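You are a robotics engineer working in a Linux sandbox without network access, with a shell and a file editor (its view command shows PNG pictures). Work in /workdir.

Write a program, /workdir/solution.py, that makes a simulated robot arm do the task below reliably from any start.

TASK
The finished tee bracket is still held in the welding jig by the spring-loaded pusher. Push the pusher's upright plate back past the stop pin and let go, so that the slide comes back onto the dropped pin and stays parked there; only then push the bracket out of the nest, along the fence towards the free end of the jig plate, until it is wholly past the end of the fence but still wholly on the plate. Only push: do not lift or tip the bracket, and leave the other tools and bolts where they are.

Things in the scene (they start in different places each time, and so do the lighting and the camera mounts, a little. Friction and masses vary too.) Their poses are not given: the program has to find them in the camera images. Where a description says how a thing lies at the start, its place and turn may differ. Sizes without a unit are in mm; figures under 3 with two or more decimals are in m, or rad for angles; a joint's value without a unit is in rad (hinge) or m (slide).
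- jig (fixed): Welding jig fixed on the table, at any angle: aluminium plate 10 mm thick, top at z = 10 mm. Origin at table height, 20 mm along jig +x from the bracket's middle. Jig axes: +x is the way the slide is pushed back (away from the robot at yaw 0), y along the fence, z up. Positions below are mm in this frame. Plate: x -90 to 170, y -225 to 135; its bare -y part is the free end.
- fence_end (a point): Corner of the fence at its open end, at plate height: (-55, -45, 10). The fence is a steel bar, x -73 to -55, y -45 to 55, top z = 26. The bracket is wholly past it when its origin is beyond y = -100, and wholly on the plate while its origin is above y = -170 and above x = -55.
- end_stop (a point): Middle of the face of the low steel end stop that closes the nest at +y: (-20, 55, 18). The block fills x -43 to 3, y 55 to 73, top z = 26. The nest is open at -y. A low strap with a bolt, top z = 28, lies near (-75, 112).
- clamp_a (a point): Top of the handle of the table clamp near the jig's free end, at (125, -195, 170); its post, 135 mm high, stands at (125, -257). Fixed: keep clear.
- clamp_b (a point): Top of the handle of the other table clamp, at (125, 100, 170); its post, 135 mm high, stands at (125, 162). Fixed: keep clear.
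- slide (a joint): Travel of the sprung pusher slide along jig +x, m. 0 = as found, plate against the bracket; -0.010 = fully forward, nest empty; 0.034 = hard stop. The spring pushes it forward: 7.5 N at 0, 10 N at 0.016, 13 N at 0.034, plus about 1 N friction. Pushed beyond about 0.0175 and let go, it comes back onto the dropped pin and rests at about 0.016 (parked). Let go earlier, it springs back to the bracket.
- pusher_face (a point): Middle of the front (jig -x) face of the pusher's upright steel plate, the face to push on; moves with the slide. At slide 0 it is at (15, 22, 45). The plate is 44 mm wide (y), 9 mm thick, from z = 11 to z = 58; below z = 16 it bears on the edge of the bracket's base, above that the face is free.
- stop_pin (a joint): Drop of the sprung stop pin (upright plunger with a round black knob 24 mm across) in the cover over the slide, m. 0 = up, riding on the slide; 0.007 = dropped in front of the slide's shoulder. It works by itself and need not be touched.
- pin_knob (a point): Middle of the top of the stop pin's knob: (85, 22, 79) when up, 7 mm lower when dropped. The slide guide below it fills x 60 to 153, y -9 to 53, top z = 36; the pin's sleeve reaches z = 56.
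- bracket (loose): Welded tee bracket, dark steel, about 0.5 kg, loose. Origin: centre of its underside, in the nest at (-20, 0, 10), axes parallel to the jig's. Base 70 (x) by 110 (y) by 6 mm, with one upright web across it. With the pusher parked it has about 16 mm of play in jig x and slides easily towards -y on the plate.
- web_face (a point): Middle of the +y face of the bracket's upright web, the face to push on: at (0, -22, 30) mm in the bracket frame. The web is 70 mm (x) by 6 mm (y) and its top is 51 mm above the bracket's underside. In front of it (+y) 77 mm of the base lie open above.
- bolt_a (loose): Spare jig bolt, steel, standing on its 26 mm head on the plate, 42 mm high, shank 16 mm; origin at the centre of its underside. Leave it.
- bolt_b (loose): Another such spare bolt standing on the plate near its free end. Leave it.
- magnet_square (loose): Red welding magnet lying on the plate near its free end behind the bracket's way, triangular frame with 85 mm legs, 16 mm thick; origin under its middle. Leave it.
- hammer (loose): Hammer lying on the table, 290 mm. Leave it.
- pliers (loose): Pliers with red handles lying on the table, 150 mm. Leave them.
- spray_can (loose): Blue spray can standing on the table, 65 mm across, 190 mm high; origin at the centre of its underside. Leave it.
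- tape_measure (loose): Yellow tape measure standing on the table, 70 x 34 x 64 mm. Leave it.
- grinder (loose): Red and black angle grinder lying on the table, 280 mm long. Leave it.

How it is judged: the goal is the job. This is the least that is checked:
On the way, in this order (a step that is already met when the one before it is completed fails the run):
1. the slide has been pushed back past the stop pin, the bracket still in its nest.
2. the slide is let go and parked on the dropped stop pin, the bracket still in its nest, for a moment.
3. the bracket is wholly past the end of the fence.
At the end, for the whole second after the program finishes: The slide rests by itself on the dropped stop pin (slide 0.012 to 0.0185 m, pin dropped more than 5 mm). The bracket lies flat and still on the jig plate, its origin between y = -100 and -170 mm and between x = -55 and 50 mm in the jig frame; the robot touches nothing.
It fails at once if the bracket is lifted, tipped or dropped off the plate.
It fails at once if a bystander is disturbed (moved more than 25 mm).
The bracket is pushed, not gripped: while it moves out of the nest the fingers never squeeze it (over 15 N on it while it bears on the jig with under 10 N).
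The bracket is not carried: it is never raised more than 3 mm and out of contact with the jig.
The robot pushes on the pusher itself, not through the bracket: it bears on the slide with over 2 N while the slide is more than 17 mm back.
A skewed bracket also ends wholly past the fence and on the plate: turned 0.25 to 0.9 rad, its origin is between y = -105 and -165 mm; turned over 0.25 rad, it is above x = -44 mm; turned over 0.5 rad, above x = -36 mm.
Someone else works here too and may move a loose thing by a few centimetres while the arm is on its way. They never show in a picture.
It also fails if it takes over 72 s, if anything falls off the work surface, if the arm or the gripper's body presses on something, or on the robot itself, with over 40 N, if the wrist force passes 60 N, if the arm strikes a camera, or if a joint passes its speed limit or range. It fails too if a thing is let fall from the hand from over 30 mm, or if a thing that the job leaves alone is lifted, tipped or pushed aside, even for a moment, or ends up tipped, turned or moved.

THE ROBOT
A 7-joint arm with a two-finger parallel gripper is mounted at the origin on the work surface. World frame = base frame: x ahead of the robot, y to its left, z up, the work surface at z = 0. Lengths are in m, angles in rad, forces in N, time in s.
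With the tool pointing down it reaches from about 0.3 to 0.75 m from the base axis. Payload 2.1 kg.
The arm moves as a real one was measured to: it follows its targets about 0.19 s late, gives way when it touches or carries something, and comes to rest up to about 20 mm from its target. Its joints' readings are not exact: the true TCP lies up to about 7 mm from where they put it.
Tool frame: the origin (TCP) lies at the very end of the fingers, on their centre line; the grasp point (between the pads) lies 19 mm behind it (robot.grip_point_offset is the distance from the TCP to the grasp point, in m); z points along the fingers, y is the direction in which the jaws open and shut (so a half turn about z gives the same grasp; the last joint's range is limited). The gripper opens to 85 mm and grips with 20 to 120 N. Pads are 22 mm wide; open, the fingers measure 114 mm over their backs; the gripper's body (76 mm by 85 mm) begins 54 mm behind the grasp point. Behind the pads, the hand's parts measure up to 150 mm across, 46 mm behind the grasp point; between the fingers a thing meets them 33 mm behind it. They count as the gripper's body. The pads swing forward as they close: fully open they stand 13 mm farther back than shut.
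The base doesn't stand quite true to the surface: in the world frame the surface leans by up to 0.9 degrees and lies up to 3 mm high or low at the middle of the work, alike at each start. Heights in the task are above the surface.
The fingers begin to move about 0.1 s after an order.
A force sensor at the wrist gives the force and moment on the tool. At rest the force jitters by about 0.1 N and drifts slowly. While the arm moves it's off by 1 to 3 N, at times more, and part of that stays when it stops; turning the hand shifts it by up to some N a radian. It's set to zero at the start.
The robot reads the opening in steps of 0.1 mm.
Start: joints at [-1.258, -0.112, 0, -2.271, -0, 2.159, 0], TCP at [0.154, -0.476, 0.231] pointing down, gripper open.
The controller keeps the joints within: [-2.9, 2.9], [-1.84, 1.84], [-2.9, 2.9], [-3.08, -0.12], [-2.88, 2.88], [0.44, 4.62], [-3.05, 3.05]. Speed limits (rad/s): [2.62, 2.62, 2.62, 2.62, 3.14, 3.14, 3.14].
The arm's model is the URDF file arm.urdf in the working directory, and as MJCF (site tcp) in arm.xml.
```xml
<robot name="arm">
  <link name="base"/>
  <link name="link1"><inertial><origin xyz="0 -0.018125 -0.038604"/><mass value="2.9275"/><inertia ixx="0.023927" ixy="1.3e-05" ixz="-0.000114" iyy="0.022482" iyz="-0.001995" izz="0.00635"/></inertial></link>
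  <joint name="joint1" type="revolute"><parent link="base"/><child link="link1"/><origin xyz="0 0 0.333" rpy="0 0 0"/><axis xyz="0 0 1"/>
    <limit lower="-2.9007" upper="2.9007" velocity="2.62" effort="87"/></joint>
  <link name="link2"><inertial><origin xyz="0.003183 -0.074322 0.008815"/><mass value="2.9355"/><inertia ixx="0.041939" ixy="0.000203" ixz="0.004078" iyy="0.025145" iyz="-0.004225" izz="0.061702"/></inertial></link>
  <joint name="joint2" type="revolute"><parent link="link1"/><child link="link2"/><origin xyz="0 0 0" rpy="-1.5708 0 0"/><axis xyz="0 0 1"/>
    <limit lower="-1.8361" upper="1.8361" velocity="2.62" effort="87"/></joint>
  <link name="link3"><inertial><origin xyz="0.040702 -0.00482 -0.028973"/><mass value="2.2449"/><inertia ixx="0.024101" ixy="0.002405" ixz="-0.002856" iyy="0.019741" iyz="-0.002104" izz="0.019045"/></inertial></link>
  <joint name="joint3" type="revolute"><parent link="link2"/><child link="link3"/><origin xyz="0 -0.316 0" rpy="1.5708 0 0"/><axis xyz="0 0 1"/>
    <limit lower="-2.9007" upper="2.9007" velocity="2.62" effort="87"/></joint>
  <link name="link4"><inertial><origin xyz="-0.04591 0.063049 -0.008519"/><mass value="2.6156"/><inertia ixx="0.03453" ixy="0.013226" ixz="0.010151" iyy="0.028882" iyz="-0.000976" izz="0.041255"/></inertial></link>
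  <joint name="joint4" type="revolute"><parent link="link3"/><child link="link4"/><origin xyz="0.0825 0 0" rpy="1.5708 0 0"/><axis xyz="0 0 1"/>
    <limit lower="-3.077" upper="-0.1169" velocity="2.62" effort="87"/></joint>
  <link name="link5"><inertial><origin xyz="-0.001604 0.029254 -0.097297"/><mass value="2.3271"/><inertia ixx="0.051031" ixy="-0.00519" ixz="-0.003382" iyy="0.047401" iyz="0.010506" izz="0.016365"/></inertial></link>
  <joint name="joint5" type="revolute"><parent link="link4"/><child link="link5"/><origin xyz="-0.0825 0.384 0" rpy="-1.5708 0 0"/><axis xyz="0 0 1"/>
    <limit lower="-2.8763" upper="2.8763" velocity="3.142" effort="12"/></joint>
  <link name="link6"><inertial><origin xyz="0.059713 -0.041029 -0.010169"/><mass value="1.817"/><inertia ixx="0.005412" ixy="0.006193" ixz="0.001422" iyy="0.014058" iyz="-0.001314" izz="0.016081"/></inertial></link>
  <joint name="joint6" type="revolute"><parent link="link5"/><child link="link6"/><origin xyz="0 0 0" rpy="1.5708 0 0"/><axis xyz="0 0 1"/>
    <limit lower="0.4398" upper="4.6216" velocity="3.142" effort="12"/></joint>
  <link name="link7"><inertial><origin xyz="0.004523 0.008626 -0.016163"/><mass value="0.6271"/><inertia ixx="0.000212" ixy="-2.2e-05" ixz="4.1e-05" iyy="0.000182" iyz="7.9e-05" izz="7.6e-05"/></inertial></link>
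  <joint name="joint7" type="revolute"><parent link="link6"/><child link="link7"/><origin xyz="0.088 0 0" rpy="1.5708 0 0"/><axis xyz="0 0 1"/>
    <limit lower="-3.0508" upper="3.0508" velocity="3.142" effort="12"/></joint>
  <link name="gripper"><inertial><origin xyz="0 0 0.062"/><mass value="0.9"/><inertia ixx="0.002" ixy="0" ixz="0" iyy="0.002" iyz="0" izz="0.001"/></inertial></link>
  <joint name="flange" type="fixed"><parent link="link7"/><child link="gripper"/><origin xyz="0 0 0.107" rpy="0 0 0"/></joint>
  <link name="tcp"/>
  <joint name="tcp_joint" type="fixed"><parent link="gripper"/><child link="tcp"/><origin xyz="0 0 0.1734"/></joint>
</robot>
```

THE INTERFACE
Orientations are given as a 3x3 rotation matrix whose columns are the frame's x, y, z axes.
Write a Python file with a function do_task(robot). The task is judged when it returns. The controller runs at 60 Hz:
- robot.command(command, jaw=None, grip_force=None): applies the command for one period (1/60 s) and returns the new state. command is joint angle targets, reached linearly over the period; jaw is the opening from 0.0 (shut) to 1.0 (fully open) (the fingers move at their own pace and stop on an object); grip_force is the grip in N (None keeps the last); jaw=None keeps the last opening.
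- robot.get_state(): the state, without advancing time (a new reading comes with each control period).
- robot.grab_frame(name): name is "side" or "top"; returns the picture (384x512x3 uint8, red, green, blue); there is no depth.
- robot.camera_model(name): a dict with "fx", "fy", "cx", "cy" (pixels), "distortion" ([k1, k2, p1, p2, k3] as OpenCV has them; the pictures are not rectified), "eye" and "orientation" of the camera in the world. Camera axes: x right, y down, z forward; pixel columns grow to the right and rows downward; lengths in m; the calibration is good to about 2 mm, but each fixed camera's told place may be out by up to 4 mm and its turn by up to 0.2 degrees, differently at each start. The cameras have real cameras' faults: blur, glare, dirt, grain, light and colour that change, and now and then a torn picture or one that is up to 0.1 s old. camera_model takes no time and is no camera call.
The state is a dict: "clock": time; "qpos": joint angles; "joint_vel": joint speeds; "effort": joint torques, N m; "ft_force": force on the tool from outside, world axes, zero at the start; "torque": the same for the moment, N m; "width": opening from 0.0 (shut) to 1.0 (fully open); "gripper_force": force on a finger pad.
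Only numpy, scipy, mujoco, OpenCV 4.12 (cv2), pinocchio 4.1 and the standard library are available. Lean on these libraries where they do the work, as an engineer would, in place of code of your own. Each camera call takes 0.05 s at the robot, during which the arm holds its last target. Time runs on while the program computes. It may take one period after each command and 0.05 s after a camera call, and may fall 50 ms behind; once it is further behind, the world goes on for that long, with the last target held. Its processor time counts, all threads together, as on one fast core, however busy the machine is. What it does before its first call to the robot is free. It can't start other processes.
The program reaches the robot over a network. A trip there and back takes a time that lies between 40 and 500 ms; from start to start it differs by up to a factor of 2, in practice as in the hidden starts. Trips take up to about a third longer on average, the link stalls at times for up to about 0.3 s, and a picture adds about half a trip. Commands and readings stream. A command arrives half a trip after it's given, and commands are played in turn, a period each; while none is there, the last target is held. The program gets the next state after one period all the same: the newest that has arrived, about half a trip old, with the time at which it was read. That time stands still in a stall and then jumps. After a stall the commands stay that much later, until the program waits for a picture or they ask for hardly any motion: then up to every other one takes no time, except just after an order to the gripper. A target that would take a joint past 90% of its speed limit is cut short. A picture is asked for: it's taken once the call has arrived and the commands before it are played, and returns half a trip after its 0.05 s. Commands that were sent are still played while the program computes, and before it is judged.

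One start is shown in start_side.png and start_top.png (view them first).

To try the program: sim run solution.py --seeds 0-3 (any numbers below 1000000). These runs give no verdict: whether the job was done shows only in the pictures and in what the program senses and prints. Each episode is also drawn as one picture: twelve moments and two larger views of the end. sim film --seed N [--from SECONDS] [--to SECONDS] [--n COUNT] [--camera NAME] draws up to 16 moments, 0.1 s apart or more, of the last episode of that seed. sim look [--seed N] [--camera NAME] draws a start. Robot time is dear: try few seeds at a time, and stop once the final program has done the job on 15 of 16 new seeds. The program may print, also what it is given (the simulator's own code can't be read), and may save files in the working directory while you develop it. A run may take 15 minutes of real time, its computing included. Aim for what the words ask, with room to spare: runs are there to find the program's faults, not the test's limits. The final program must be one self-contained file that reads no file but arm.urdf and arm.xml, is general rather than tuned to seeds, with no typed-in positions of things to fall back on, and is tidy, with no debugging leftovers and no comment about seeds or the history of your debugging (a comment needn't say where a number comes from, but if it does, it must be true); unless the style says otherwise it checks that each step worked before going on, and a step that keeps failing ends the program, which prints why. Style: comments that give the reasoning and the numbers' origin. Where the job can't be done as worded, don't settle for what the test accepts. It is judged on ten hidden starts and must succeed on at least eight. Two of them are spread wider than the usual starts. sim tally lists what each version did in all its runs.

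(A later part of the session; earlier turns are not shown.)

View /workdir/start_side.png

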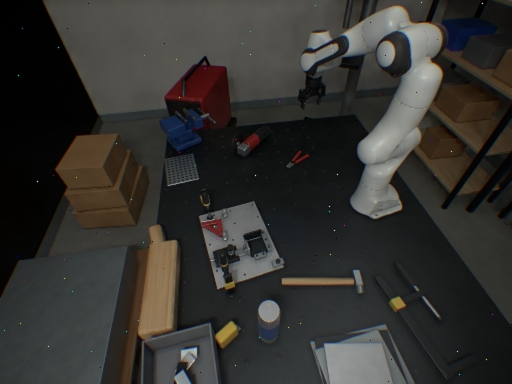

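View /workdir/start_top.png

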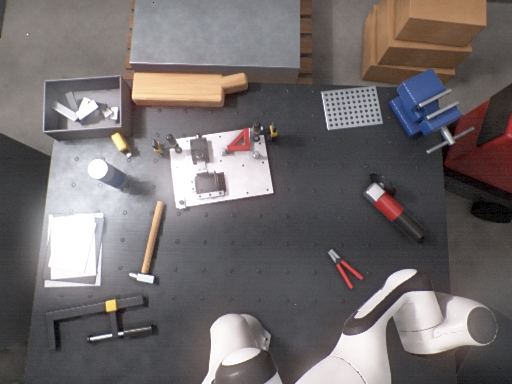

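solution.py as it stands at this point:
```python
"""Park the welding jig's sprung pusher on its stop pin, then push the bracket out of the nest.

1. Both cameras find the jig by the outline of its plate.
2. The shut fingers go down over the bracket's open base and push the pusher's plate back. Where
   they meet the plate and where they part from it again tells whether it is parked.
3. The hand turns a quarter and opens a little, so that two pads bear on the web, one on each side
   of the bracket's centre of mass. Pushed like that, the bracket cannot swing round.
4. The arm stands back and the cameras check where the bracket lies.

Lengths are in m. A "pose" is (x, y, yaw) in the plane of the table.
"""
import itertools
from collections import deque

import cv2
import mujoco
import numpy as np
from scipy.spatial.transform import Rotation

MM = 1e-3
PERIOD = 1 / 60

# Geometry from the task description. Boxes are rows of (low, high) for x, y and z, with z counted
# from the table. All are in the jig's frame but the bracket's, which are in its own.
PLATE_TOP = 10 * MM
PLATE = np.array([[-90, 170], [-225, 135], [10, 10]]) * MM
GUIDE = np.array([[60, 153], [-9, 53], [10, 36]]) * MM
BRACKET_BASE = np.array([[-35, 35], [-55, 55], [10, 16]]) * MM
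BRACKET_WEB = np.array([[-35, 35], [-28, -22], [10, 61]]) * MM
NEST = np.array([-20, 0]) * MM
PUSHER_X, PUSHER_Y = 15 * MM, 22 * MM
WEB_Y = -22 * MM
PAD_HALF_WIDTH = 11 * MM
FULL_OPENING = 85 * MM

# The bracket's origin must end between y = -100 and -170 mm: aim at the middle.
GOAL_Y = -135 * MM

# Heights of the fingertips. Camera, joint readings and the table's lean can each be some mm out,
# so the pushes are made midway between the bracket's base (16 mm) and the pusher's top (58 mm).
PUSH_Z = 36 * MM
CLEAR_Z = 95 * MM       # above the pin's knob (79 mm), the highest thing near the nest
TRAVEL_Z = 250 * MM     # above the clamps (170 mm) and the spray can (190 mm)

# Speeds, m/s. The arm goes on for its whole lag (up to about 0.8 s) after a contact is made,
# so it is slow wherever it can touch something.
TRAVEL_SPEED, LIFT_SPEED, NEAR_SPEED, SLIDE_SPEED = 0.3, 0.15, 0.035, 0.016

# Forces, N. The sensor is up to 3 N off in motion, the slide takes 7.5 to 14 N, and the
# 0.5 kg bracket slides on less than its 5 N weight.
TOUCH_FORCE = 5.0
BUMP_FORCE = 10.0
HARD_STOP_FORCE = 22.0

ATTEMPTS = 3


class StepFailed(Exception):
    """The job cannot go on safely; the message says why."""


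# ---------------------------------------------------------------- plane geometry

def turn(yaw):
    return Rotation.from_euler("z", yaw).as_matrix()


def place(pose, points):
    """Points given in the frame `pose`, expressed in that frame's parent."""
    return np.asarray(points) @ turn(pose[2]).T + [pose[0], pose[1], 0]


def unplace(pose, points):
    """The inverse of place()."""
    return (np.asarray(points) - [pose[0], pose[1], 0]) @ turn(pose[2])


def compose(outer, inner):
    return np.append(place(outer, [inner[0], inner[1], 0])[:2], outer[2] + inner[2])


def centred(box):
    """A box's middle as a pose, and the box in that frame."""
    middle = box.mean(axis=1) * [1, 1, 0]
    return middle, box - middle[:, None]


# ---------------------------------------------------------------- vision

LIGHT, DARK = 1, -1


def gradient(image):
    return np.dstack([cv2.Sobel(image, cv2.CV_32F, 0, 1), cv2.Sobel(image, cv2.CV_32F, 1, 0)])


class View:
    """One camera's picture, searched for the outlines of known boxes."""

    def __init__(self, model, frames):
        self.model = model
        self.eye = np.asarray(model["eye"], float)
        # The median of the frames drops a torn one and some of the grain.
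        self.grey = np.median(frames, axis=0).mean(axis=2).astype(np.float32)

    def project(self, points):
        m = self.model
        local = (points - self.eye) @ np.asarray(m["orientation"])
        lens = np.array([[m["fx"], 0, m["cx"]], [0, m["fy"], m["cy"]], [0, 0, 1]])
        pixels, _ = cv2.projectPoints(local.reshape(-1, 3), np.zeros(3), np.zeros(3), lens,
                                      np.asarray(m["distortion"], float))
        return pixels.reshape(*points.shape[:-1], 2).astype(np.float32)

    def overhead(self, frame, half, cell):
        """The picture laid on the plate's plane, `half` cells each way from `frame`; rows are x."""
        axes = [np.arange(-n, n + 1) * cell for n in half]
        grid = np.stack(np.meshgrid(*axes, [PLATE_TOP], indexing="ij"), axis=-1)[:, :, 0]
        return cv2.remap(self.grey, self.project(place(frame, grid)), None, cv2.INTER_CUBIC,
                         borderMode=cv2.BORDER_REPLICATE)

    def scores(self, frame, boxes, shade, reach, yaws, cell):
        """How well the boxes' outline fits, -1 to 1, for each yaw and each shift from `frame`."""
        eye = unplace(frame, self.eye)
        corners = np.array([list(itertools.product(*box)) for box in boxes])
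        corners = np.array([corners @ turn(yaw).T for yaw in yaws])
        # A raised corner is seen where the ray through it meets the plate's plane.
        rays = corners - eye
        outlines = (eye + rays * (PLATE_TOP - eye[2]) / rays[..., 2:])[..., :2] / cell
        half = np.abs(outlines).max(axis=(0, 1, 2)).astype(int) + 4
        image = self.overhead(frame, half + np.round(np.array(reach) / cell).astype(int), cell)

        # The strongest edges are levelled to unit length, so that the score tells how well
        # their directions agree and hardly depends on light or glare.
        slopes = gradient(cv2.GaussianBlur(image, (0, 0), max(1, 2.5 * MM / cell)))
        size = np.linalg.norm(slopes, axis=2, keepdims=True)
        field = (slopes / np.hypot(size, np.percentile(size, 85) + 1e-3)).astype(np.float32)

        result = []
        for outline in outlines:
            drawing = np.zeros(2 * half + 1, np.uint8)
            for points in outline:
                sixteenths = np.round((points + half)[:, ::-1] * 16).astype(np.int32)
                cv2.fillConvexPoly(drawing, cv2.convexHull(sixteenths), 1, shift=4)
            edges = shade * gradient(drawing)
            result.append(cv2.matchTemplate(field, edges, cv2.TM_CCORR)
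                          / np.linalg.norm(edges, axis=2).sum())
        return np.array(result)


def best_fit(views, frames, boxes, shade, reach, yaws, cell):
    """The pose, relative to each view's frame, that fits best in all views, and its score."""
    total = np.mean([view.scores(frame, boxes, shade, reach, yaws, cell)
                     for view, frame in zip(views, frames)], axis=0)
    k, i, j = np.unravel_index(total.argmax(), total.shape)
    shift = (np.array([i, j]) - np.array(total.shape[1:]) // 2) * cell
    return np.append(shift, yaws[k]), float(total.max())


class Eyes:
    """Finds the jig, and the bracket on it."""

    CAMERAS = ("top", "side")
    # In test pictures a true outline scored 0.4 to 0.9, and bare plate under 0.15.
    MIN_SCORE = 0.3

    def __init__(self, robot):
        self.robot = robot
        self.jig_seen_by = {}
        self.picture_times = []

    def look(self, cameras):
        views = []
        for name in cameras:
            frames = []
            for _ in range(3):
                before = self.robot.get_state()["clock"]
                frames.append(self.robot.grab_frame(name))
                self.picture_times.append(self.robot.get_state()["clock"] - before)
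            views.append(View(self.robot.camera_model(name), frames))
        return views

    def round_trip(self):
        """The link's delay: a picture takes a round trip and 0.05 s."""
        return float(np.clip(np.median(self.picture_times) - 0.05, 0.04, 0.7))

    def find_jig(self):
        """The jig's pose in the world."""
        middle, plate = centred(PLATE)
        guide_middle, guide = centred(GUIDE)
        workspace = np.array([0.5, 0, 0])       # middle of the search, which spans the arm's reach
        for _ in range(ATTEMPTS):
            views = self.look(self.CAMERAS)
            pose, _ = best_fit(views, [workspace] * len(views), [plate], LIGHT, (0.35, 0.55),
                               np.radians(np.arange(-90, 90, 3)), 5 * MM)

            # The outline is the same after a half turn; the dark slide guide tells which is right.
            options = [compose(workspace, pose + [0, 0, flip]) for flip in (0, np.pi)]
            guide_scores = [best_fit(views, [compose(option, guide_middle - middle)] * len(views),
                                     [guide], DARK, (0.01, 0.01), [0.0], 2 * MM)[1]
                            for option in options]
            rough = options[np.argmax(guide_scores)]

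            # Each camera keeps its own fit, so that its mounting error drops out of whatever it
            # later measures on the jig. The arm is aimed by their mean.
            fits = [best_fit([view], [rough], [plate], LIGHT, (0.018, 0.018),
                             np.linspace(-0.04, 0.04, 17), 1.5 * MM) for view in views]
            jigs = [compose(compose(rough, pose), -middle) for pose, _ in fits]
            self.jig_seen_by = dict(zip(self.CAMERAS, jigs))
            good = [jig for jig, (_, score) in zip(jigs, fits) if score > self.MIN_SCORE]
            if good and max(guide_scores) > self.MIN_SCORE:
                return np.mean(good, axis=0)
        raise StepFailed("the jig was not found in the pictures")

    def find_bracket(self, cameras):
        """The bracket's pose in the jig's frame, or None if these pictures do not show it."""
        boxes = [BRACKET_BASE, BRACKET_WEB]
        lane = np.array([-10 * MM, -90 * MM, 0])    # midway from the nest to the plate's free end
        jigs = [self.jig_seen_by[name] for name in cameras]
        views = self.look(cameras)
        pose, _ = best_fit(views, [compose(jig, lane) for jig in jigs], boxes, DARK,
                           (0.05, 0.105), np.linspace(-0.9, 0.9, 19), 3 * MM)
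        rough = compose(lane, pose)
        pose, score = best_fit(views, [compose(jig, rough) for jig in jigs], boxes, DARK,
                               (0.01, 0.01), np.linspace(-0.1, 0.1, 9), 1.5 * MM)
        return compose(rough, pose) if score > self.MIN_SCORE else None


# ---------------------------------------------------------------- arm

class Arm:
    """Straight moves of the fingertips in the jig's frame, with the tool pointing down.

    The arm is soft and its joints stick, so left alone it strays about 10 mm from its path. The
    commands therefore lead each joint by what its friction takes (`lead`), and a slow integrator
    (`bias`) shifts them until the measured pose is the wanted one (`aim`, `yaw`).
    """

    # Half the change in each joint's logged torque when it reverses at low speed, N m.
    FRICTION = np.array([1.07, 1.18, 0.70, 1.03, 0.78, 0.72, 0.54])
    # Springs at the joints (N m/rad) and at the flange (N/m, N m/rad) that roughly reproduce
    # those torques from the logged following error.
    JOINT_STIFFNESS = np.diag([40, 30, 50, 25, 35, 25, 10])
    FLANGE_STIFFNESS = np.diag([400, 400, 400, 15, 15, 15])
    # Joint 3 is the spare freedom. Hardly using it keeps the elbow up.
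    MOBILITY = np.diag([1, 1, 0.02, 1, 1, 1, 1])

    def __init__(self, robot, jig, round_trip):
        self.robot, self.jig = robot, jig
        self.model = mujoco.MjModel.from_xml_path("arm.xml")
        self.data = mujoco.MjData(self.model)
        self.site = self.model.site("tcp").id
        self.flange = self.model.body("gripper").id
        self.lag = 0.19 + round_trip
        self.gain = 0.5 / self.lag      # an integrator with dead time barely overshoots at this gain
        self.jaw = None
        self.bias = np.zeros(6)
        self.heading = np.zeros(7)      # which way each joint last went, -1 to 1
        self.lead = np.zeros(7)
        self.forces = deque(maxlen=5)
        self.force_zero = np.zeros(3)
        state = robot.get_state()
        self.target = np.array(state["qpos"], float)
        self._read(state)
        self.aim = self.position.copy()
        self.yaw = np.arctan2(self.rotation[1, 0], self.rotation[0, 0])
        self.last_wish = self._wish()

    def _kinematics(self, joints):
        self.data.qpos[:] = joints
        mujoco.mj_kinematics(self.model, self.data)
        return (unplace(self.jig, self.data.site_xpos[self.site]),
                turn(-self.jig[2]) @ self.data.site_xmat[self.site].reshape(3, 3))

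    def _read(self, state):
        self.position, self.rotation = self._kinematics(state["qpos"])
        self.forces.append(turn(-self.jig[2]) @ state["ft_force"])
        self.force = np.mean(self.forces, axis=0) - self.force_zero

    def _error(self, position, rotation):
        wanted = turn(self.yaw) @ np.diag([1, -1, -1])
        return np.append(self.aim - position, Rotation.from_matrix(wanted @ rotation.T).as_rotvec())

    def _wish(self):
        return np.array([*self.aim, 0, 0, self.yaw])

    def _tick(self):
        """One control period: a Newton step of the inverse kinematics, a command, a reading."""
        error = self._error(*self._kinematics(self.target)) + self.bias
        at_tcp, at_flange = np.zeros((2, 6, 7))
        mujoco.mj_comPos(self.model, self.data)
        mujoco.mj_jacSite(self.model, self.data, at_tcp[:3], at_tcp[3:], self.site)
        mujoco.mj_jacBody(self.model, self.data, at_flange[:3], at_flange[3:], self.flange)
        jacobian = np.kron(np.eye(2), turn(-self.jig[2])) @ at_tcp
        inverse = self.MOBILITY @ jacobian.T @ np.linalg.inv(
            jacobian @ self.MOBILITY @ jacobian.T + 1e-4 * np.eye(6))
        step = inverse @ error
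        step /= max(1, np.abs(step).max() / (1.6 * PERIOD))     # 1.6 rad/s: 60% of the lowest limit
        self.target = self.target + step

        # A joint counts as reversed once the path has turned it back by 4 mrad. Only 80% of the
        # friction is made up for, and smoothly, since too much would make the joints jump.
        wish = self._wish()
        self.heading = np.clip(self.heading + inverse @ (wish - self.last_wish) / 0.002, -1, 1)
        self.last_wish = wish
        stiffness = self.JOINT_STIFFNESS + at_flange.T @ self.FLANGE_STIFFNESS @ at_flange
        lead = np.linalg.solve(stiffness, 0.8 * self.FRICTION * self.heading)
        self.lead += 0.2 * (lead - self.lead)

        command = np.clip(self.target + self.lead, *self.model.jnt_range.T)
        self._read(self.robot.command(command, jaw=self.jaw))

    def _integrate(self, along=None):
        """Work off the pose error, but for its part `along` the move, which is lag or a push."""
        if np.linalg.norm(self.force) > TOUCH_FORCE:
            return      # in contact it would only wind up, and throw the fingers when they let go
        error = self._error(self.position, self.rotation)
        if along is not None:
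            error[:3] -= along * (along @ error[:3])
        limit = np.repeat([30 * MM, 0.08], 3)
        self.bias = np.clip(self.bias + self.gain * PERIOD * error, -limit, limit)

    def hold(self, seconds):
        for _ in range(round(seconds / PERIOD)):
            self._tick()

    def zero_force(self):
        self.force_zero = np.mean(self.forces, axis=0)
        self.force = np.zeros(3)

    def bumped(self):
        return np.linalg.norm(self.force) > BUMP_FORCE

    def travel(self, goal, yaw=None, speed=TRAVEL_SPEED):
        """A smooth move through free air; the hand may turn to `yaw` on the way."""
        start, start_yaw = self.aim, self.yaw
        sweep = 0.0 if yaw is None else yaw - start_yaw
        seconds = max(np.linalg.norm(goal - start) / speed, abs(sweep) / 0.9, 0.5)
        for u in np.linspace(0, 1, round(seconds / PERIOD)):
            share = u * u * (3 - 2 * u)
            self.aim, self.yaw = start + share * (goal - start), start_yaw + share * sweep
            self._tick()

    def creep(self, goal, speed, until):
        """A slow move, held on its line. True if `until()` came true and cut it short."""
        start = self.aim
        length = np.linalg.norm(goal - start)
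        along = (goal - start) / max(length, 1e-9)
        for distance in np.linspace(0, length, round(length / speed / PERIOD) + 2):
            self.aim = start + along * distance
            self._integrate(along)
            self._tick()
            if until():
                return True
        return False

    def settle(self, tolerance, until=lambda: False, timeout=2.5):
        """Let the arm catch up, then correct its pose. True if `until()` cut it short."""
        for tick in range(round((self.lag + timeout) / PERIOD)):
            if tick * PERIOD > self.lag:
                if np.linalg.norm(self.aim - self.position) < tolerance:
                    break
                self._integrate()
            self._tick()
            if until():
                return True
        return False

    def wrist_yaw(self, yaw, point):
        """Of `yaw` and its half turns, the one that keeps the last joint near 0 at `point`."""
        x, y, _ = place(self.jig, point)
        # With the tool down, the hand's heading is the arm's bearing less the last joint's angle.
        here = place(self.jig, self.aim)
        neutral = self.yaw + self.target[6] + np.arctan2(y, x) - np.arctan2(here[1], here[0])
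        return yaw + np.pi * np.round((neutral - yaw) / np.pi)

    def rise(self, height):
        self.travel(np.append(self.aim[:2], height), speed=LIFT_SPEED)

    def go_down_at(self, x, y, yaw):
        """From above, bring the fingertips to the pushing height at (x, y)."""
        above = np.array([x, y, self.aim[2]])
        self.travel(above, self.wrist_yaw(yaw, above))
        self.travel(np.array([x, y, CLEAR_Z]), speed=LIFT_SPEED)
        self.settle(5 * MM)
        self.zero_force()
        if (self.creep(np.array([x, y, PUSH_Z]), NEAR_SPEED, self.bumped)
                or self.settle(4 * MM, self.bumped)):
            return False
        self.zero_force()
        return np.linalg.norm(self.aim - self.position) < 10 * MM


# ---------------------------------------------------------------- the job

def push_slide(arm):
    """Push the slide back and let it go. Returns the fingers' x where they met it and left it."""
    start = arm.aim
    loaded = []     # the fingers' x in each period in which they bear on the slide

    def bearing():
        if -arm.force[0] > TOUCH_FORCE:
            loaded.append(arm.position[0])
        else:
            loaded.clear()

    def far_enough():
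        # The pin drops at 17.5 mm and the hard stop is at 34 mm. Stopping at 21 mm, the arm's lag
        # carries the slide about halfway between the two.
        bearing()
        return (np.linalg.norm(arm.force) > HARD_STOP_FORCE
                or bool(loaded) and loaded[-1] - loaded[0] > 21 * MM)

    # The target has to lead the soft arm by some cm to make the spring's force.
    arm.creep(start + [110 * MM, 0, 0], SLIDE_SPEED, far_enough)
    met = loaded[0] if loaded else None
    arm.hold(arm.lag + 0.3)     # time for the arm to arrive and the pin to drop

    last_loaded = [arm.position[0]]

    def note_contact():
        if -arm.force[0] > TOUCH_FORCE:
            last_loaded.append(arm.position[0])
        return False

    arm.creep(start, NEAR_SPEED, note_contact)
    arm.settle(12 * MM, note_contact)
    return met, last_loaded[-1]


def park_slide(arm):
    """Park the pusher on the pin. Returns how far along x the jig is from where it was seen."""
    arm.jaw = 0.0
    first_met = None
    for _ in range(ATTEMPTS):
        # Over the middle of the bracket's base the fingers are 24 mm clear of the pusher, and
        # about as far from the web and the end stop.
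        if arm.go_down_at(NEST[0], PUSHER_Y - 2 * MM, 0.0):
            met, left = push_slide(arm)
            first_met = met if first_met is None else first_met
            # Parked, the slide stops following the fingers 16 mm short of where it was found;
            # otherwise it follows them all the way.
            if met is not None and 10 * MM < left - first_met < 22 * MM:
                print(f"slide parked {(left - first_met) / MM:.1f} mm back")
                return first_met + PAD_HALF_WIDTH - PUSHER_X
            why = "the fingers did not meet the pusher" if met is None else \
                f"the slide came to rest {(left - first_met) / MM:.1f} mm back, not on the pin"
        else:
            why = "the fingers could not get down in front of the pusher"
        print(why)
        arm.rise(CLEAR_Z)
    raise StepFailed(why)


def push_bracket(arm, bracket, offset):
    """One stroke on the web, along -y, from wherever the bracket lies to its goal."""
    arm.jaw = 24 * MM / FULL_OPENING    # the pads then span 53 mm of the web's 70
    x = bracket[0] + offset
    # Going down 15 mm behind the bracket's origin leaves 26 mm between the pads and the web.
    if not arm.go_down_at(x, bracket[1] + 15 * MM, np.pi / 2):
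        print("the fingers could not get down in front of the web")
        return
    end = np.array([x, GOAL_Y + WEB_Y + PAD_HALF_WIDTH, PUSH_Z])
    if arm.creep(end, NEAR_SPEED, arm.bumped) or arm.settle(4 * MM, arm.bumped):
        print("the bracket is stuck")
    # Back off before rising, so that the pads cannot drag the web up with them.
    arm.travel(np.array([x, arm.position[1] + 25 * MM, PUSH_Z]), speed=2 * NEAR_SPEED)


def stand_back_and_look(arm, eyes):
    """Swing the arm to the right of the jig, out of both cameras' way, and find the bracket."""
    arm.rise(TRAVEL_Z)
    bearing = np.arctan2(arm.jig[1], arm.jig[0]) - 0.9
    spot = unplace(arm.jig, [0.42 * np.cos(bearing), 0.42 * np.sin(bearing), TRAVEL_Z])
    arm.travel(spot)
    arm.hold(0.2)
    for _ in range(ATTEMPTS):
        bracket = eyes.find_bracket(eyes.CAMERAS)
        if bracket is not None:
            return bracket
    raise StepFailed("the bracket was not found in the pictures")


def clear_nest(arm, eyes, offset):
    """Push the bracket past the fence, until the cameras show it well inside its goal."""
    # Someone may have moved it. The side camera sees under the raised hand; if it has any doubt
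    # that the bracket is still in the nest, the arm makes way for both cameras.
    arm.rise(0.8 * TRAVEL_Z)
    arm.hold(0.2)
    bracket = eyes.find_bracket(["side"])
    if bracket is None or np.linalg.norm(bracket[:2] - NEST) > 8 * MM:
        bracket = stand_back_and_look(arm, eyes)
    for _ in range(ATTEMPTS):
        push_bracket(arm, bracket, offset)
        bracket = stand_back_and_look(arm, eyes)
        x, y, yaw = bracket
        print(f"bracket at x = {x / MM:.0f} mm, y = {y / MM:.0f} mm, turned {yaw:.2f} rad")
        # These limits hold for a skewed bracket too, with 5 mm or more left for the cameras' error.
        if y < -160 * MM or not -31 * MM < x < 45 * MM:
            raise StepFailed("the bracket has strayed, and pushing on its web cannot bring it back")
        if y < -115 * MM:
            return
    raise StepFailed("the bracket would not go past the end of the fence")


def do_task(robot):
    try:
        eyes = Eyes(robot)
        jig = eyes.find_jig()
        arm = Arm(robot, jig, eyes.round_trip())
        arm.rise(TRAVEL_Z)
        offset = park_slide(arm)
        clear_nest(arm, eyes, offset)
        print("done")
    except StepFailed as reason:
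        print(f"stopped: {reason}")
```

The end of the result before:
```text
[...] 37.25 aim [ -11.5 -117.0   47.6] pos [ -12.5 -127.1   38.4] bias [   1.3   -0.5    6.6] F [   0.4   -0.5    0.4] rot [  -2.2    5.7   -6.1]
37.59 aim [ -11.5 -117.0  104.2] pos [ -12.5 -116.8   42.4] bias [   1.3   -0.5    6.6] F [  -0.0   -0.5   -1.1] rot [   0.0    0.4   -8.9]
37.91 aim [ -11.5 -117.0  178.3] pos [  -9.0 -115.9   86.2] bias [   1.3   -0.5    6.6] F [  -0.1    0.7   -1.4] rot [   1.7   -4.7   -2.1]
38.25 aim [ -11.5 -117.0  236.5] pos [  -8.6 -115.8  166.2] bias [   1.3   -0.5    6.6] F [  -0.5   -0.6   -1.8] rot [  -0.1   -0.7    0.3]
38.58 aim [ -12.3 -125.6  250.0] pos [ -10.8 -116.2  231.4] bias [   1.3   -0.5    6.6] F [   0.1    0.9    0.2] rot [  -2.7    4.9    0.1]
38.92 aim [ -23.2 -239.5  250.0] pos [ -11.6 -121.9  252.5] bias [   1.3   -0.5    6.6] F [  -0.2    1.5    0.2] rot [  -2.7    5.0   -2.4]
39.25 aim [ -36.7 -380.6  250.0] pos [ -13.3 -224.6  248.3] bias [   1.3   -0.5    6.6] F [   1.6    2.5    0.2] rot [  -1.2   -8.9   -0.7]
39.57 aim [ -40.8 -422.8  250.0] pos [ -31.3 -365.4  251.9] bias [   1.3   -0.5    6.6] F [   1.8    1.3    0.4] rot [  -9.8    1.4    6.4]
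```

```bash
cd /workdir; cat solution.py dev/wrap.txt > dev/run.py; sim run dev/run.py --seeds 1-6 | tee /tmp/o | grep -v "picture"
cat > dev/ba.py <<'E'
import pickle,numpy as np,sys,cv2
sys.path.insert(0,'.')
import solution as S
T=[];D=[]
for f in sys.argv[1:]:
    o=pickle.load(open(f,'rb')); fr=[x[2] for x in o['im'] if x[0]=='top']; row=[]
    for F in(fr[:3],fr[-3:]):
        v=S.View(o['cams']['top'],F); im=np.median(F,0).astype(np.uint8)
        g=np.stack(np.meshgrid(np.arange(190,-110,-1)*1e-3,np.arange(150,-250,-1)*1e-3,[.01],indexing='ij'),-1)[:,:,0]
        r=cv2.remap(im,v.project(S.place(o['jig'],g)),None,cv2.INTER_CUBIC)[:,:,::-1].copy()
        cv2.rectangle(r,(150+45,190-15),(150+190,190+55),(0,255,0),1); row.append(r)
    a,b=[cv2.GaussianBlur(np.median(F,0).astype(np.float32),(0,0),1) for F in(fr[:3],fr[-3:])]
    d=np.clip(128+2*(b*np.median(a/(b+1))-a),0,255).astype(np.uint8)[:,:,::-1]
    row.append(cv2.resize(d[60:340,60:460],(480,300)))
    T.append(np.hstack(row))
cv2.imwrite('/tmp/z.png',np.vstack(T))
E
python dev/ba.py $(grep -o 'data/run.*' /tmp/o)
```

View /tmp/z.png

```text
seed 1: ran (43.24 s, 0.94 s of it while the program computed)
  peaks (forces smoothed over 0.04 s; joint_speed as a share of its limit): {'wrist_N': 12.71, 'joint_speed': 0.49}
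  printed:
    jig [ 0.50059783  0.20761048 -0.19943951] lag 0.51915
    slide parked 15.7 mm back
    offset 0.006664628974696194 t 21.0167
    bracket [-2.05000000e-02  2.60208521e-18  0.00000000e+00] {'top': array([ 0.4988648 ,  0.21027911, -0.19943951]), 'side': array([ 0.50233086,  0.20494184, -0.19943951])}
    bracket [-0.022  -0.1275  0.    ] 
    bracket at x = -22 mm, y = -128 mm, turned 0.00 rad
    done
    data/run_15009689733.pkl
seed 2: ran (40.75 s, 0.89 s of it while the program computed)
  peaks (forces smoothed over 0.04 s; joint_speed as a share of its limit): {'wrist_N': 12.96, 'joint_speed': 0.42}
  printed:
    jig [ 0.54913775 -0.03360028  0.0025    ] lag 0.48165
    slide parked 15.7 mm back
    offset -0.003266081054380367 t 19.225
    bracket [-0.019  -0.0015  0.    ] {'top': array([ 0.5485, -0.0365,  0.    ]), 'side': array([ 0.5497755 , -0.03070056,  0.005     ])}
    bracket [-0.019  -0.1275  0.    ] 
    bracket at x = -19 mm, y = -128 mm, turned 0.00 rad
    done
    data/run_15012960372.pkl
seed 3: ran (37.83 s, 0.86 s of it while the program computed)
  peaks (forces smoothed over 0.04 s; joint_speed as a share of its limit): {'wrist_N': 13.15, 'joint_speed': 0.44}
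  printed:
    jig [0.53707206 0.08465962 0.27179939] lag 0.39415
    slide parked 15.7 mm back
    offset 0.0043100609441294666 t 19.075
    bracket [-0.019   0.0015  0.    ] {'top': array([0.53726617, 0.08393518, 0.27179939]), 'side': array([0.53687794, 0.08538407, 0.27179939])}
    bracket [-0.019  -0.1335  0.    ] 
    bracket at x = -19 mm, y = -134 mm, turned 0.00 rad
    done
    data/run_15005623133.pkl
seed 4: ran (40.21 s, 1.04 s of it while the program computed)
  peaks (forces smoothed over 0.04 s; joint_speed as a share of its limit): {'wrist_N': 12.86, 'joint_speed': 0.47}
  printed:
    jig [ 0.54200259  0.1095827  -0.0275    ] lag 0.43165
    slide parked 15.7 mm back
    offset 0.00631107202759883 t 19.8167
    bracket [-0.019  -0.0015  0.    ] {'top': array([ 0.5398678 ,  0.10667957, -0.03      ]), 'side': array([ 0.54413738,  0.11248583, -0.025     ])}
    bracket [-0.022  -0.1305  0.    ] 
    bracket at x = -22 mm, y = -130 mm, turned 0.00 rad
    done
    data/run_15008757368.pkl
seed 5: ran (41.85 s, 0.97 s of it while the program computed)
  peaks (forces smoothed over 0.04 s; joint_speed as a share of its limit): {'wrist_N': 13.05, 'joint_speed': 0.44}
  printed:
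    jig [ 0.5208241   0.07329337 -0.17707963] lag 0.48164999999999997
    slide parked 15.7 mm back
    offset 0.0042497241353837215 t 20.3667
    bracket [-2.05000000e-02  2.60208521e-18  0.00000000e+00] {'top': array([ 0.51910791,  0.07204649, -0.17707963]), 'side': array([ 0.52254028,  0.07454025, -0.17707963])}
    bracket [-0.0205 -0.1305  0.    ] 
    bracket at x = -20 mm, y = -130 mm, turned 0.00 rad
    done
    data/run_15051777592.pkl
seed 6: ran (42.32 s, 0.72 s of it while the program computed)
  peaks (forces smoothed over 0.04 s; joint_speed as a share of its limit): {'wrist_N': 13.22, 'joint_speed': 0.44}
  printed:
    jig [ 0.52923559  0.10233889 -0.20443951] lag 0.4942
    slide parked 15.7 mm back
    offset 0.004680658950158439 t 20.5417
    bracket [-0.0205  0.0015  0.    ] {'top': array([ 0.5279292 ,  0.10087745, -0.19943951]), 'side': array([ 0.53054199,  0.10380033, -0.20943951])}
    bracket [-0.0205 -0.1305  0.    ] 
    bracket at x = -21 mm, y = -130 mm, turned 0.00 rad
    done
    data/run_15054808197.pkl
6 run
```

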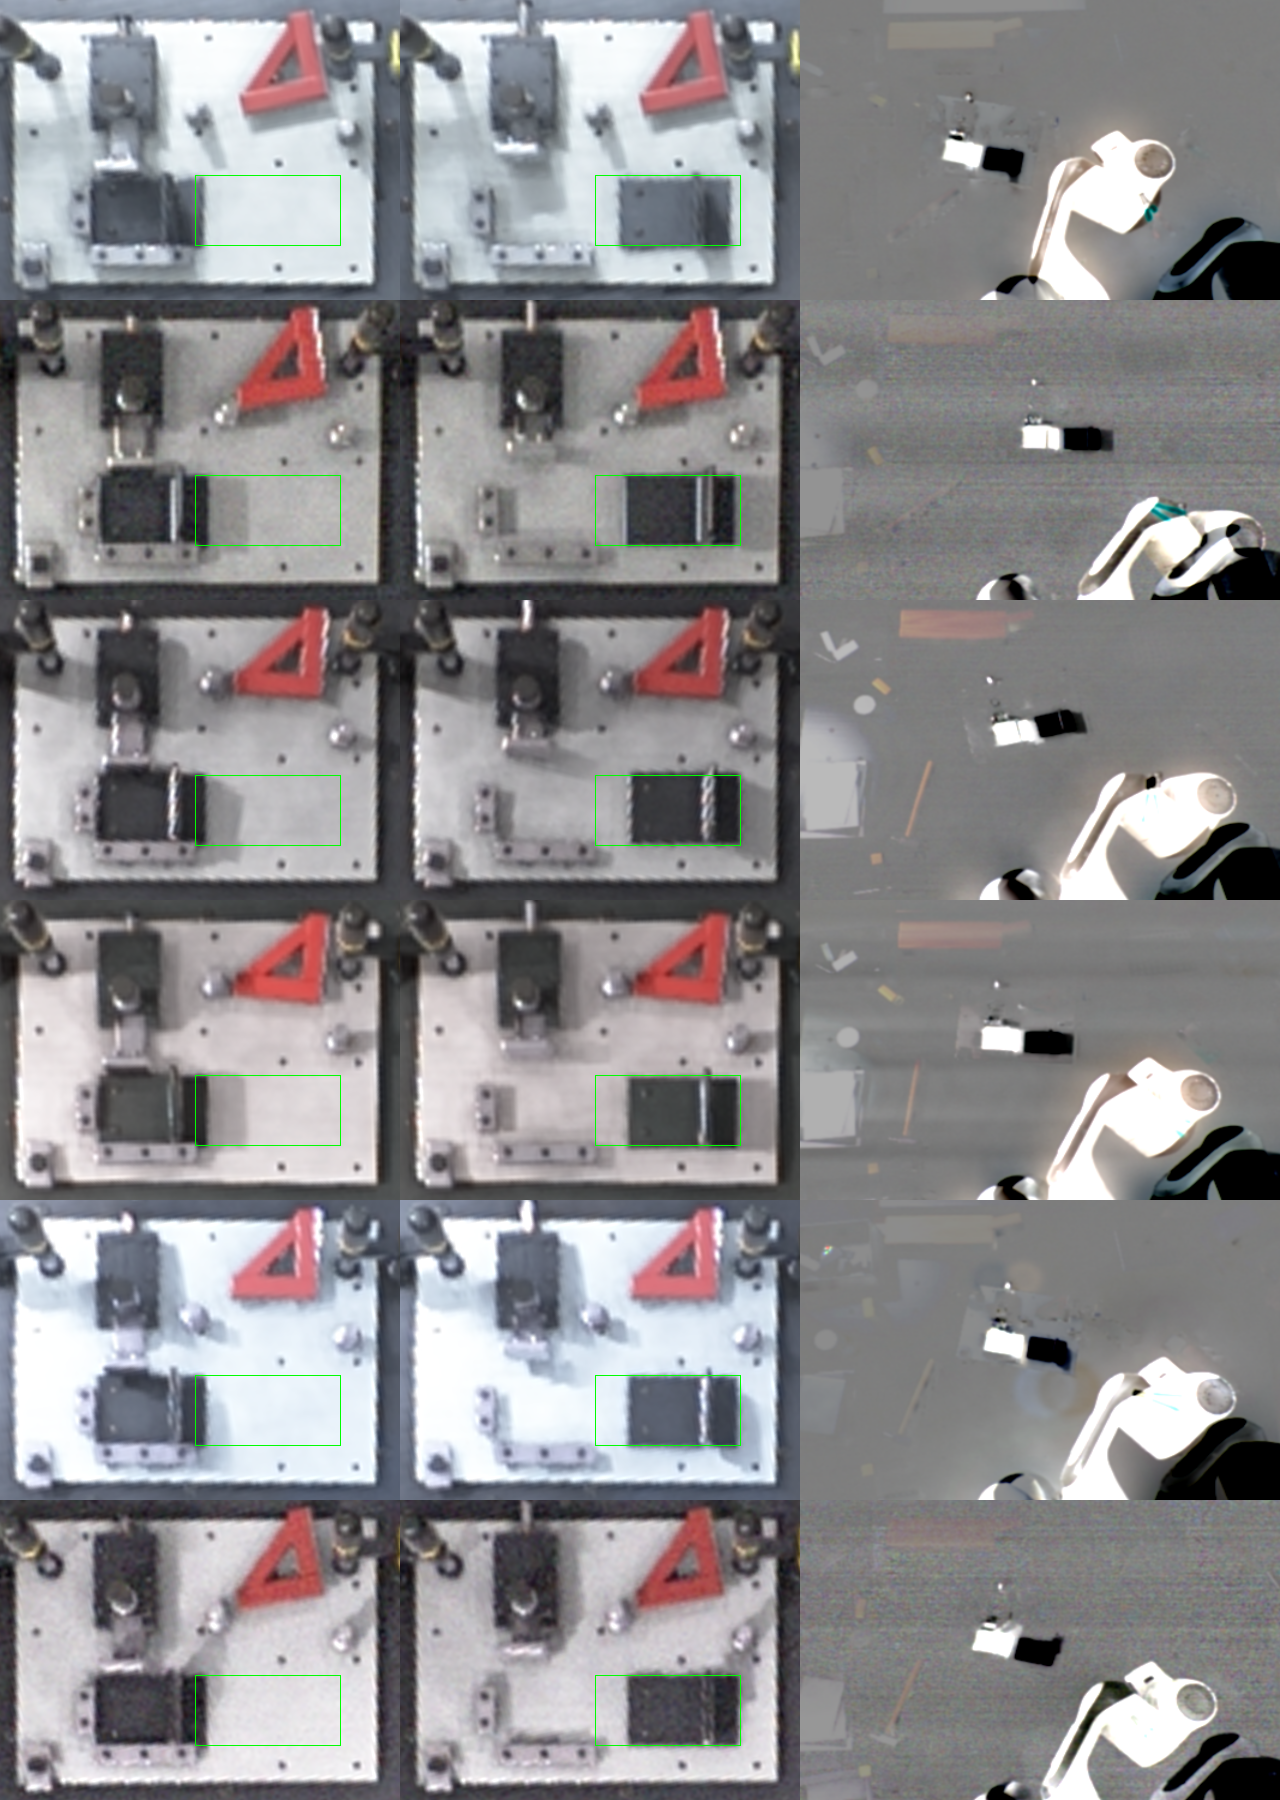

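```bash
cd /workdir; python - <<'E'
s=open('solution.py').read()
def rep(a,b):
    global s
    assert s.count(a)==1,a
    s=s.replace(a,b)
a=s.index('def push_slide(arm):'); b=s.index('def stand_back_and_look')
s=s[:a]+'''def push_slide(arm):
    """Push the slide back and let it go.

    Returns the fingers' x where they met it (None if they did not) and where they parted from it.
    """
    start = arm.aim
    loaded = []     # the fingers' x in each period of their latest unbroken contact

    def far_enough():
        if -arm.force[0] > TOUCH_FORCE:
            loaded.append(arm.position[0])
        else:
            loaded.clear()
        if np.linalg.norm(arm.force) > HARD_STOP_FORCE:
            return True
        if not loaded:
            return arm.position[0] > PUSHER_X + 20 * MM     # past even a parked pusher: missed it
        # The pin drops at 17.5 mm and the hard stop is at 34 mm. Stopping at 21 mm, the arm's lag
        # carries the slide on to between the two.
        return loaded[-1] - loaded[0] > 21 * MM

    # The target has to lead the soft arm by some cm to make the spring's force.
    arm.creep(start + [110 * MM, 0, 0], SLIDE_SPEED, far_enough)
    met = loaded[0] if loaded else None
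    arm.hold(arm.lag + 0.3)     # time for the arm to arrive and the pin to drop

    # Backing off slowly lays the slide onto the pin instead of letting it slam.
    parted = arm.position[0]

    def follow():
        nonlocal parted
        if -arm.force[0] > TOUCH_FORCE:
            parted = arm.position[0]
        return False

    arm.creep(start, NEAR_SPEED, follow)
    arm.settle(12 * MM, follow)
    return met, parted


def park_slide(arm):
    """Park the pusher on the pin. Returns how far along x the arm felt it from where it was seen."""
    arm.jaw = 0.0
    first_met = None
    for _ in range(ATTEMPTS):
        # Over the middle of the bracket's base the shut fingers are 24 mm clear of the pusher,
        # and about as far from the web.
        why = "the fingers could not get down in front of the pusher"
        if arm.go_down_at(NEST[0], PUSHER_Y, 0.0):
            met, parted = push_slide(arm)
            why = "the fingers did not meet the pusher"
            if met is not None:
                # Only the dropped pin can hold the slide 16 mm back against its spring; without
                # it the slide follows the fingers all the way to the bracket.
                first_met = met if first_met is None else first_met
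                rest = parted - first_met
                if 12 * MM < rest < 20 * MM:
                    print(f"slide parked {rest / MM:.1f} mm back")
                    return first_met + PAD_HALF_WIDTH - PUSHER_X
                why = f"the slide came to rest {rest / MM:.1f} mm back, not on the pin"
        print(why)
        arm.rise(CLEAR_Z)
    raise StepFailed(why)


def push_bracket(arm, bracket, offset):
    """One stroke on the web, along -y, to the goal. True if nothing stopped it.

    `offset` is what has to be added to a place on the jig to bring the fingers there.
    """
    arm.jaw = 24 * MM / FULL_OPENING    # the pads then span 53 mm of the web's 70
    # Going down 15 mm behind the bracket's origin leaves 26 mm between the pads and the web.
    x, y = bracket[:2] + offset + [0, 15 * MM]
    if not arm.go_down_at(x, y, np.pi / 2):
        print("the fingers could not get down in front of the web")
        return False
    end = np.array([x, GOAL_Y + WEB_Y + PAD_HALF_WIDTH + offset[1], PUSH_Z])
    stuck = arm.creep(end, NEAR_SPEED, arm.bumped) or arm.settle(4 * MM, arm.bumped)
    if stuck:
        print("the bracket is stuck")
    # Back off before rising, so that the pads cannot drag the web up with them.
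    arm.travel(np.array([x, arm.position[1] + 25 * MM, PUSH_Z]), speed=2 * NEAR_SPEED)
    return not stuck


'''+s[b:]
rep('def clear_nest(arm, eyes, offset):','def clear_nest(arm, eyes, x_offset):')
rep('''    for _ in range(ATTEMPTS):
        push_bracket(arm, bracket, offset)
''','''    offset = np.array([x_offset, 0.0])
    for _ in range(ATTEMPTS):
        completed = push_bracket(arm, bracket, offset)
''')
rep('''        if y < -115 * MM:
            return
''','''        if y < -115 * MM:
            return
        if completed:
            # A full stroke that falls short shows the arm's error along y. No more than 20 mm
            # is made up for, which would leave the bracket in its goal even if that were wrong.
            offset[1] = max(offset[1] + GOAL_Y - y, -20 * MM)
''')
rep('''        offset = park_slide(arm)
        clear_nest(arm, eyes, offset)
''','''        x_offset = park_slide(arm)
        clear_nest(arm, eyes, x_offset)
''')
rep('arm.jig[0]) - 0.9','arm.jig[0]) - 1.0')
rep('''        """From above, bring the fingertips to the pushing height at (x, y)."""''','''        """From above, bring the fingertips to the pushing height at (x, y). True if they got there."""'''.replace("From above, bring the fingertips to","Lower the fingertips to"))
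open('solution.py','w').write(s)
E
cat > dev/offline.py <<'E'
import sys,pickle,glob,cv2,numpy as np,mujoco,io,contextlib
sys.path.insert(0,'.'); import solution as S
np.set_printoptions(precision=3,suppress=True,linewidth=200)
# vision at any jig angle: turn the cameras about the jig instead
sc=[];bf=S.best_fit
def spy(v,f,b,sh,r,y,c):
    o=bf(v,f,b,sh,r,y,c); sc.append((len(b),sh,c,len(v),o[1])); return o
S.best_fit=spy
rng=np.random.default_rng(0)
for f in sorted(glob.glob('data/run_*.pkl')):
    o=pickle.load(open(f,'rb')); a=rng.uniform(-np.pi,np.pi); R=S.turn(a); c=np.append(o['jig'][:2],0); sh=np.append(rng.uniform(-.12,.12,2),0)
    class Rb:
        ims=[x[2] for x in o['im']]
        def get_state(s): return {'clock':0}
        def grab_frame(s,n): return s.ims.pop(0)
        def camera_model(s,n): m=dict(o['cams'][n]); m['eye']=R@(m['eye']-c)+c+sh; m['orientation']=R@m['orientation']; return m
    e=S.Eyes(Rb()); j=e.find_jig(); d=j-o['jig']-[sh[0],sh[1],a]; d[2]=(d[2]+np.pi)%(2*np.pi)-np.pi
    print(round(a,2),d,e.find_bracket(['side']),e.find_bracket(e.CAMERAS))
sc=np.array(sc)
print('plate',np.sort(sc[(sc[:,1]==1)&(sc[:,2]<.002),4])[[0,-1]],'guide',np.sort(sc[(sc[:,1]==-1)&(sc[:,0]==1),4]),'bracket',np.sort(sc[(sc[:,0]==2)&(sc[:,2]<.002),4])[[0,-1]])
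# control flow and joint limits on a crude stand-in for the arm
m=mujoco.MjModel.from_xml_path('arm.xml'); dd=mujoco.MjData(m)
class Fake:
    def __init__(s,jig,trip=.25,pin=True,yerr=0,miss=False,jam=False):
        s.__dict__.update(locals()); s.q=np.array([-1.258,-.112,0,-2.271,0,2.159,0]); s.t=0; s.cs=[s.q.copy()]*max(1,int(trip*60)); s.f=np.zeros(3); s.parked=False; s.by=0; s.vmax=0; s.marg=9; s.fmax=0
    def get_state(s): return dict(clock=s.t,qpos=getattr(s,'qm',s.q).copy(),ft_force=s.f)
    def command(s,q,jaw=None):
        s.vmax=max(s.vmax,(abs(q-s.cs[-1])*60/[2.62,2.62,2.62,2.62,3.14,3.14,3.14]).max()); s.marg=min(s.marg,(q-m.jnt_range[:,0]).min(),(m.jnt_range[:,1]-q).min())
        s.cs.append(q.copy()); s.q+=(s.cs.pop(0)-s.q)/60/.19; s.t+=1/60
        dd.qpos[:]=s.q; mujoco.mj_forward(m,dd); p=S.unplace(s.jig,dd.site_xpos[0]); f=np.zeros(3); K=550
        if p[2]<.058 and jaw==0 and not s.miss:
            lo=.016 if s.parked else 0; u=p[0]-.004
            if u>lo:
                x=np.clip((K*u-8)/(K+160),lo,.034); f[0]=-K*(u-x); s.parked|=s.pin and x>.0175
        if p[2]<.061 and jaw and abs(p[0]+.02)<.03:
            s.by=min(s.by,p[1]+s.yerr+.011)
            if s.jam and s.by<-.03: s.by=-.03
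            f[1]=K*max(0,s.by-(p[1]+s.yerr+.011))
        s.f=S.turn(s.jig[2])@f; s.fmax=max(s.fmax,np.linalg.norm(f)); J=np.zeros((6,7)); mujoco.mj_jacSite(m,dd,J[:3],J[3:],0); s.qm=s.q+np.linalg.pinv(J)@np.r_[s.f/K,0,0,0]
        return s.get_state()
class FE(S.Eyes):
    def find_jig(s): s.robot.t+=6*(s.robot.trip+.05)+1; return s.robot.jig
    def round_trip(s): return s.robot.trip
    def find_bracket(s,c):
        for _ in range(int(3*len(c)*(s.robot.trip+.05)*60)): s.robot.command(s.robot.cs[-1])
        return np.array([-.02,s.robot.by,0])
S.Eyes=FE
def go(jig,**k):
    r=Fake(np.array(jig),**k); b=io.StringIO()
    with contextlib.redirect_stdout(b): S.do_task(r)
    print(jig,k,'t %.0f v %.2f margin %.2f F %.0f'%(r.t,r.vmax,r.marg,r.fmax),b.getvalue().replace('\n',' | '))
for yaw in(-3,-2,-1.5,-.8,.8,1.5,2.3): go([.52,.08,yaw])
for j in([.42,-.15,-.7],[.42,.25,.7],[.65,.25,.7],[.65,-.15,-.7]): go(j)
for k in(dict(trip=.66),dict(trip=.04),dict(pin=False),dict(miss=True),dict(yerr=.024),dict(jam=True,trip=.5)): go([.52,.08,0],**k)
E
python dev/offline.py
```

```text
0.86 [-0.    -0.001  0.007] [-0.018  0.     0.   ] [-0.019 -0.129  0.   ]
-3.04 [-0.    -0.     0.001] [-0.019  0.     0.   ] [-0.021 -0.134  0.   ]
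0.67 [ 0.001  0.    -0.007] [-0.019  0.     0.   ] [-0.021 -0.137  0.   ]
2.73 [-0.001 -0.001 -0.001] [-0.02  0.    0.  ] [-0.019 -0.135  0.   ]
2.25 [-0.     0.     0.001] [-0.019 -0.001  0.   ] [-0.022 -0.131  0.   ]
-2.04 [-0.     0.    -0.002] [-0.021  0.002 -0.025] [-0.022 -0.128  0.   ]
-1.26 [-0.     0.     0.002] [-0.021 -0.002  0.   ] [-0.019 -0.129  0.   ]
-2.36 [ 0.001 -0.001  0.002] [-0.021 -0.001  0.   ] [-0.022 -0.132  0.   ]
0.72 [-0.001  0.     0.003] [-0.021  0.002  0.   ] [-0.021 -0.132  0.   ]
plate [0.718 0.831] guide [-0.054 -0.025 -0.019 -0.013  0.011  0.012  0.013  0.046  0.06   0.413  0.437  0.446  0.453  0.5    0.502  0.514  0.531  0.581] bracket [0.579 0.794]
[0.52, 0.08, -3] {} t 35 v 0.44 margin 0.48 F 12 slide parked 16.0 mm back | bracket at x = -20 mm, y = -136 mm, turned 0.00 rad | done | 
[0.52, 0.08, -2] {} t 35 v 0.47 margin 0.40 F 12 slide parked 16.0 mm back | bracket at x = -20 mm, y = -140 mm, turned 0.00 rad | done | 
[0.52, 0.08, -1.5] {} t 35 v 0.47 margin 0.29 F 12 slide parked 16.0 mm back | bracket at x = -20 mm, y = -138 mm, turned 0.00 rad | done | 
[0.52, 0.08, -0.8] {} t 34 v 0.44 margin 0.34 F 12 slide parked 16.0 mm back | bracket at x = -20 mm, y = -139 mm, turned 0.00 rad | done | 
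[0.52, 0.08, 0.8] {} t 35 v 0.43 margin 0.46 F 12 slide parked 16.0 mm back | bracket at x = -20 mm, y = -137 mm, turned 0.00 rad | done | 
[0.52, 0.08, 1.5] {} t 37 v 0.43 margin 0.48 F 12 slide parked 16.0 mm back | bracket at x = -20 mm, y = -137 mm, turned 0.00 rad | done | 
[0.52, 0.08, 2.3] {} t 35 v 0.43 margin 0.51 F 12 slide parked 16.0 mm back | bracket at x = -20 mm, y = -137 mm, turned 0.00 rad | done | 
[0.42, -0.15, -0.7] {} t 34 v 0.44 margin 0.34 F 12 slide parked 16.0 mm back | bracket at x = -20 mm, y = -140 mm, turned 0.00 rad | done | 
[0.42, 0.25, 0.7] {} t 35 v 0.58 margin 0.25 F 12 slide parked 16.0 mm back | bracket at x = -20 mm, y = -137 mm, turned 0.00 rad | done | 
[0.65, 0.25, 0.7] {} t 37 v 0.48 margin 0.48 F 12 slide parked 16.0 mm back | bracket at x = -20 mm, y = -135 mm, turned 0.00 rad | done | 
[0.65, -0.15, -0.7] {} t 34 v 0.44 margin 0.58 F 12 slide parked 16.0 mm back | bracket at x = -20 mm, y = -138 mm, turned 0.00 rad | done | 
[0.52, 0.08, 0] {'trip': 0.66} t 45 v 0.45 margin 0.45 F 13 slide parked 16.0 mm back | bracket at x = -20 mm, y = -138 mm, turned 0.00 rad | done | 
[0.52, 0.08, 0] {'trip': 0.04} t 30 v 0.45 margin 0.45 F 12 slide parked 16.0 mm back | bracket at x = -20 mm, y = -138 mm, turned 0.00 rad | done | 
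[0.52, 0.08, 0] {'pin': False} t 44 v 0.45 margin 0.45 F 12 the slide came to rest 0.0 mm back, not on the pin | the slide came to rest 0.0 mm back, not on the pin | the slide came to rest 0.0 mm back, not on the pin | stopped: the slide came to rest 0.0 mm back, not on the pin | 
[0.52, 0.08, 0] {'miss': True} t 40 v 0.45 margin 0.45 F 0 the fingers did not meet the pusher | the fingers did not meet the pusher | the fingers did not meet the pusher | stopped: the fingers did not meet the pusher | 
[0.52, 0.08, 0] {'yerr': 0.024} t 49 v 0.51 margin 0.45 F 12 slide parked 16.0 mm back | bracket at x = -20 mm, y = -114 mm, turned 0.00 rad | bracket at x = -20 mm, y = -136 mm, turned 0.00 rad | done | 
[0.52, 0.08, 0] {'jam': True, 'trip': 0.5} t 68 v 0.45 margin 0.45 F 22 slide parked 16.0 mm back | the bracket is stuck | bracket at x = -20 mm, y = -30 mm, turned 0.00 rad | the bracket is stuck | bracket at x = -20 mm, y = -30 mm, turned 0.00 rad | the bracket is stuck | bracket at x = -20 mm, y = -30 mm, turned 0.00 rad | stopped: the bracket would not go past the end of the fence |
```

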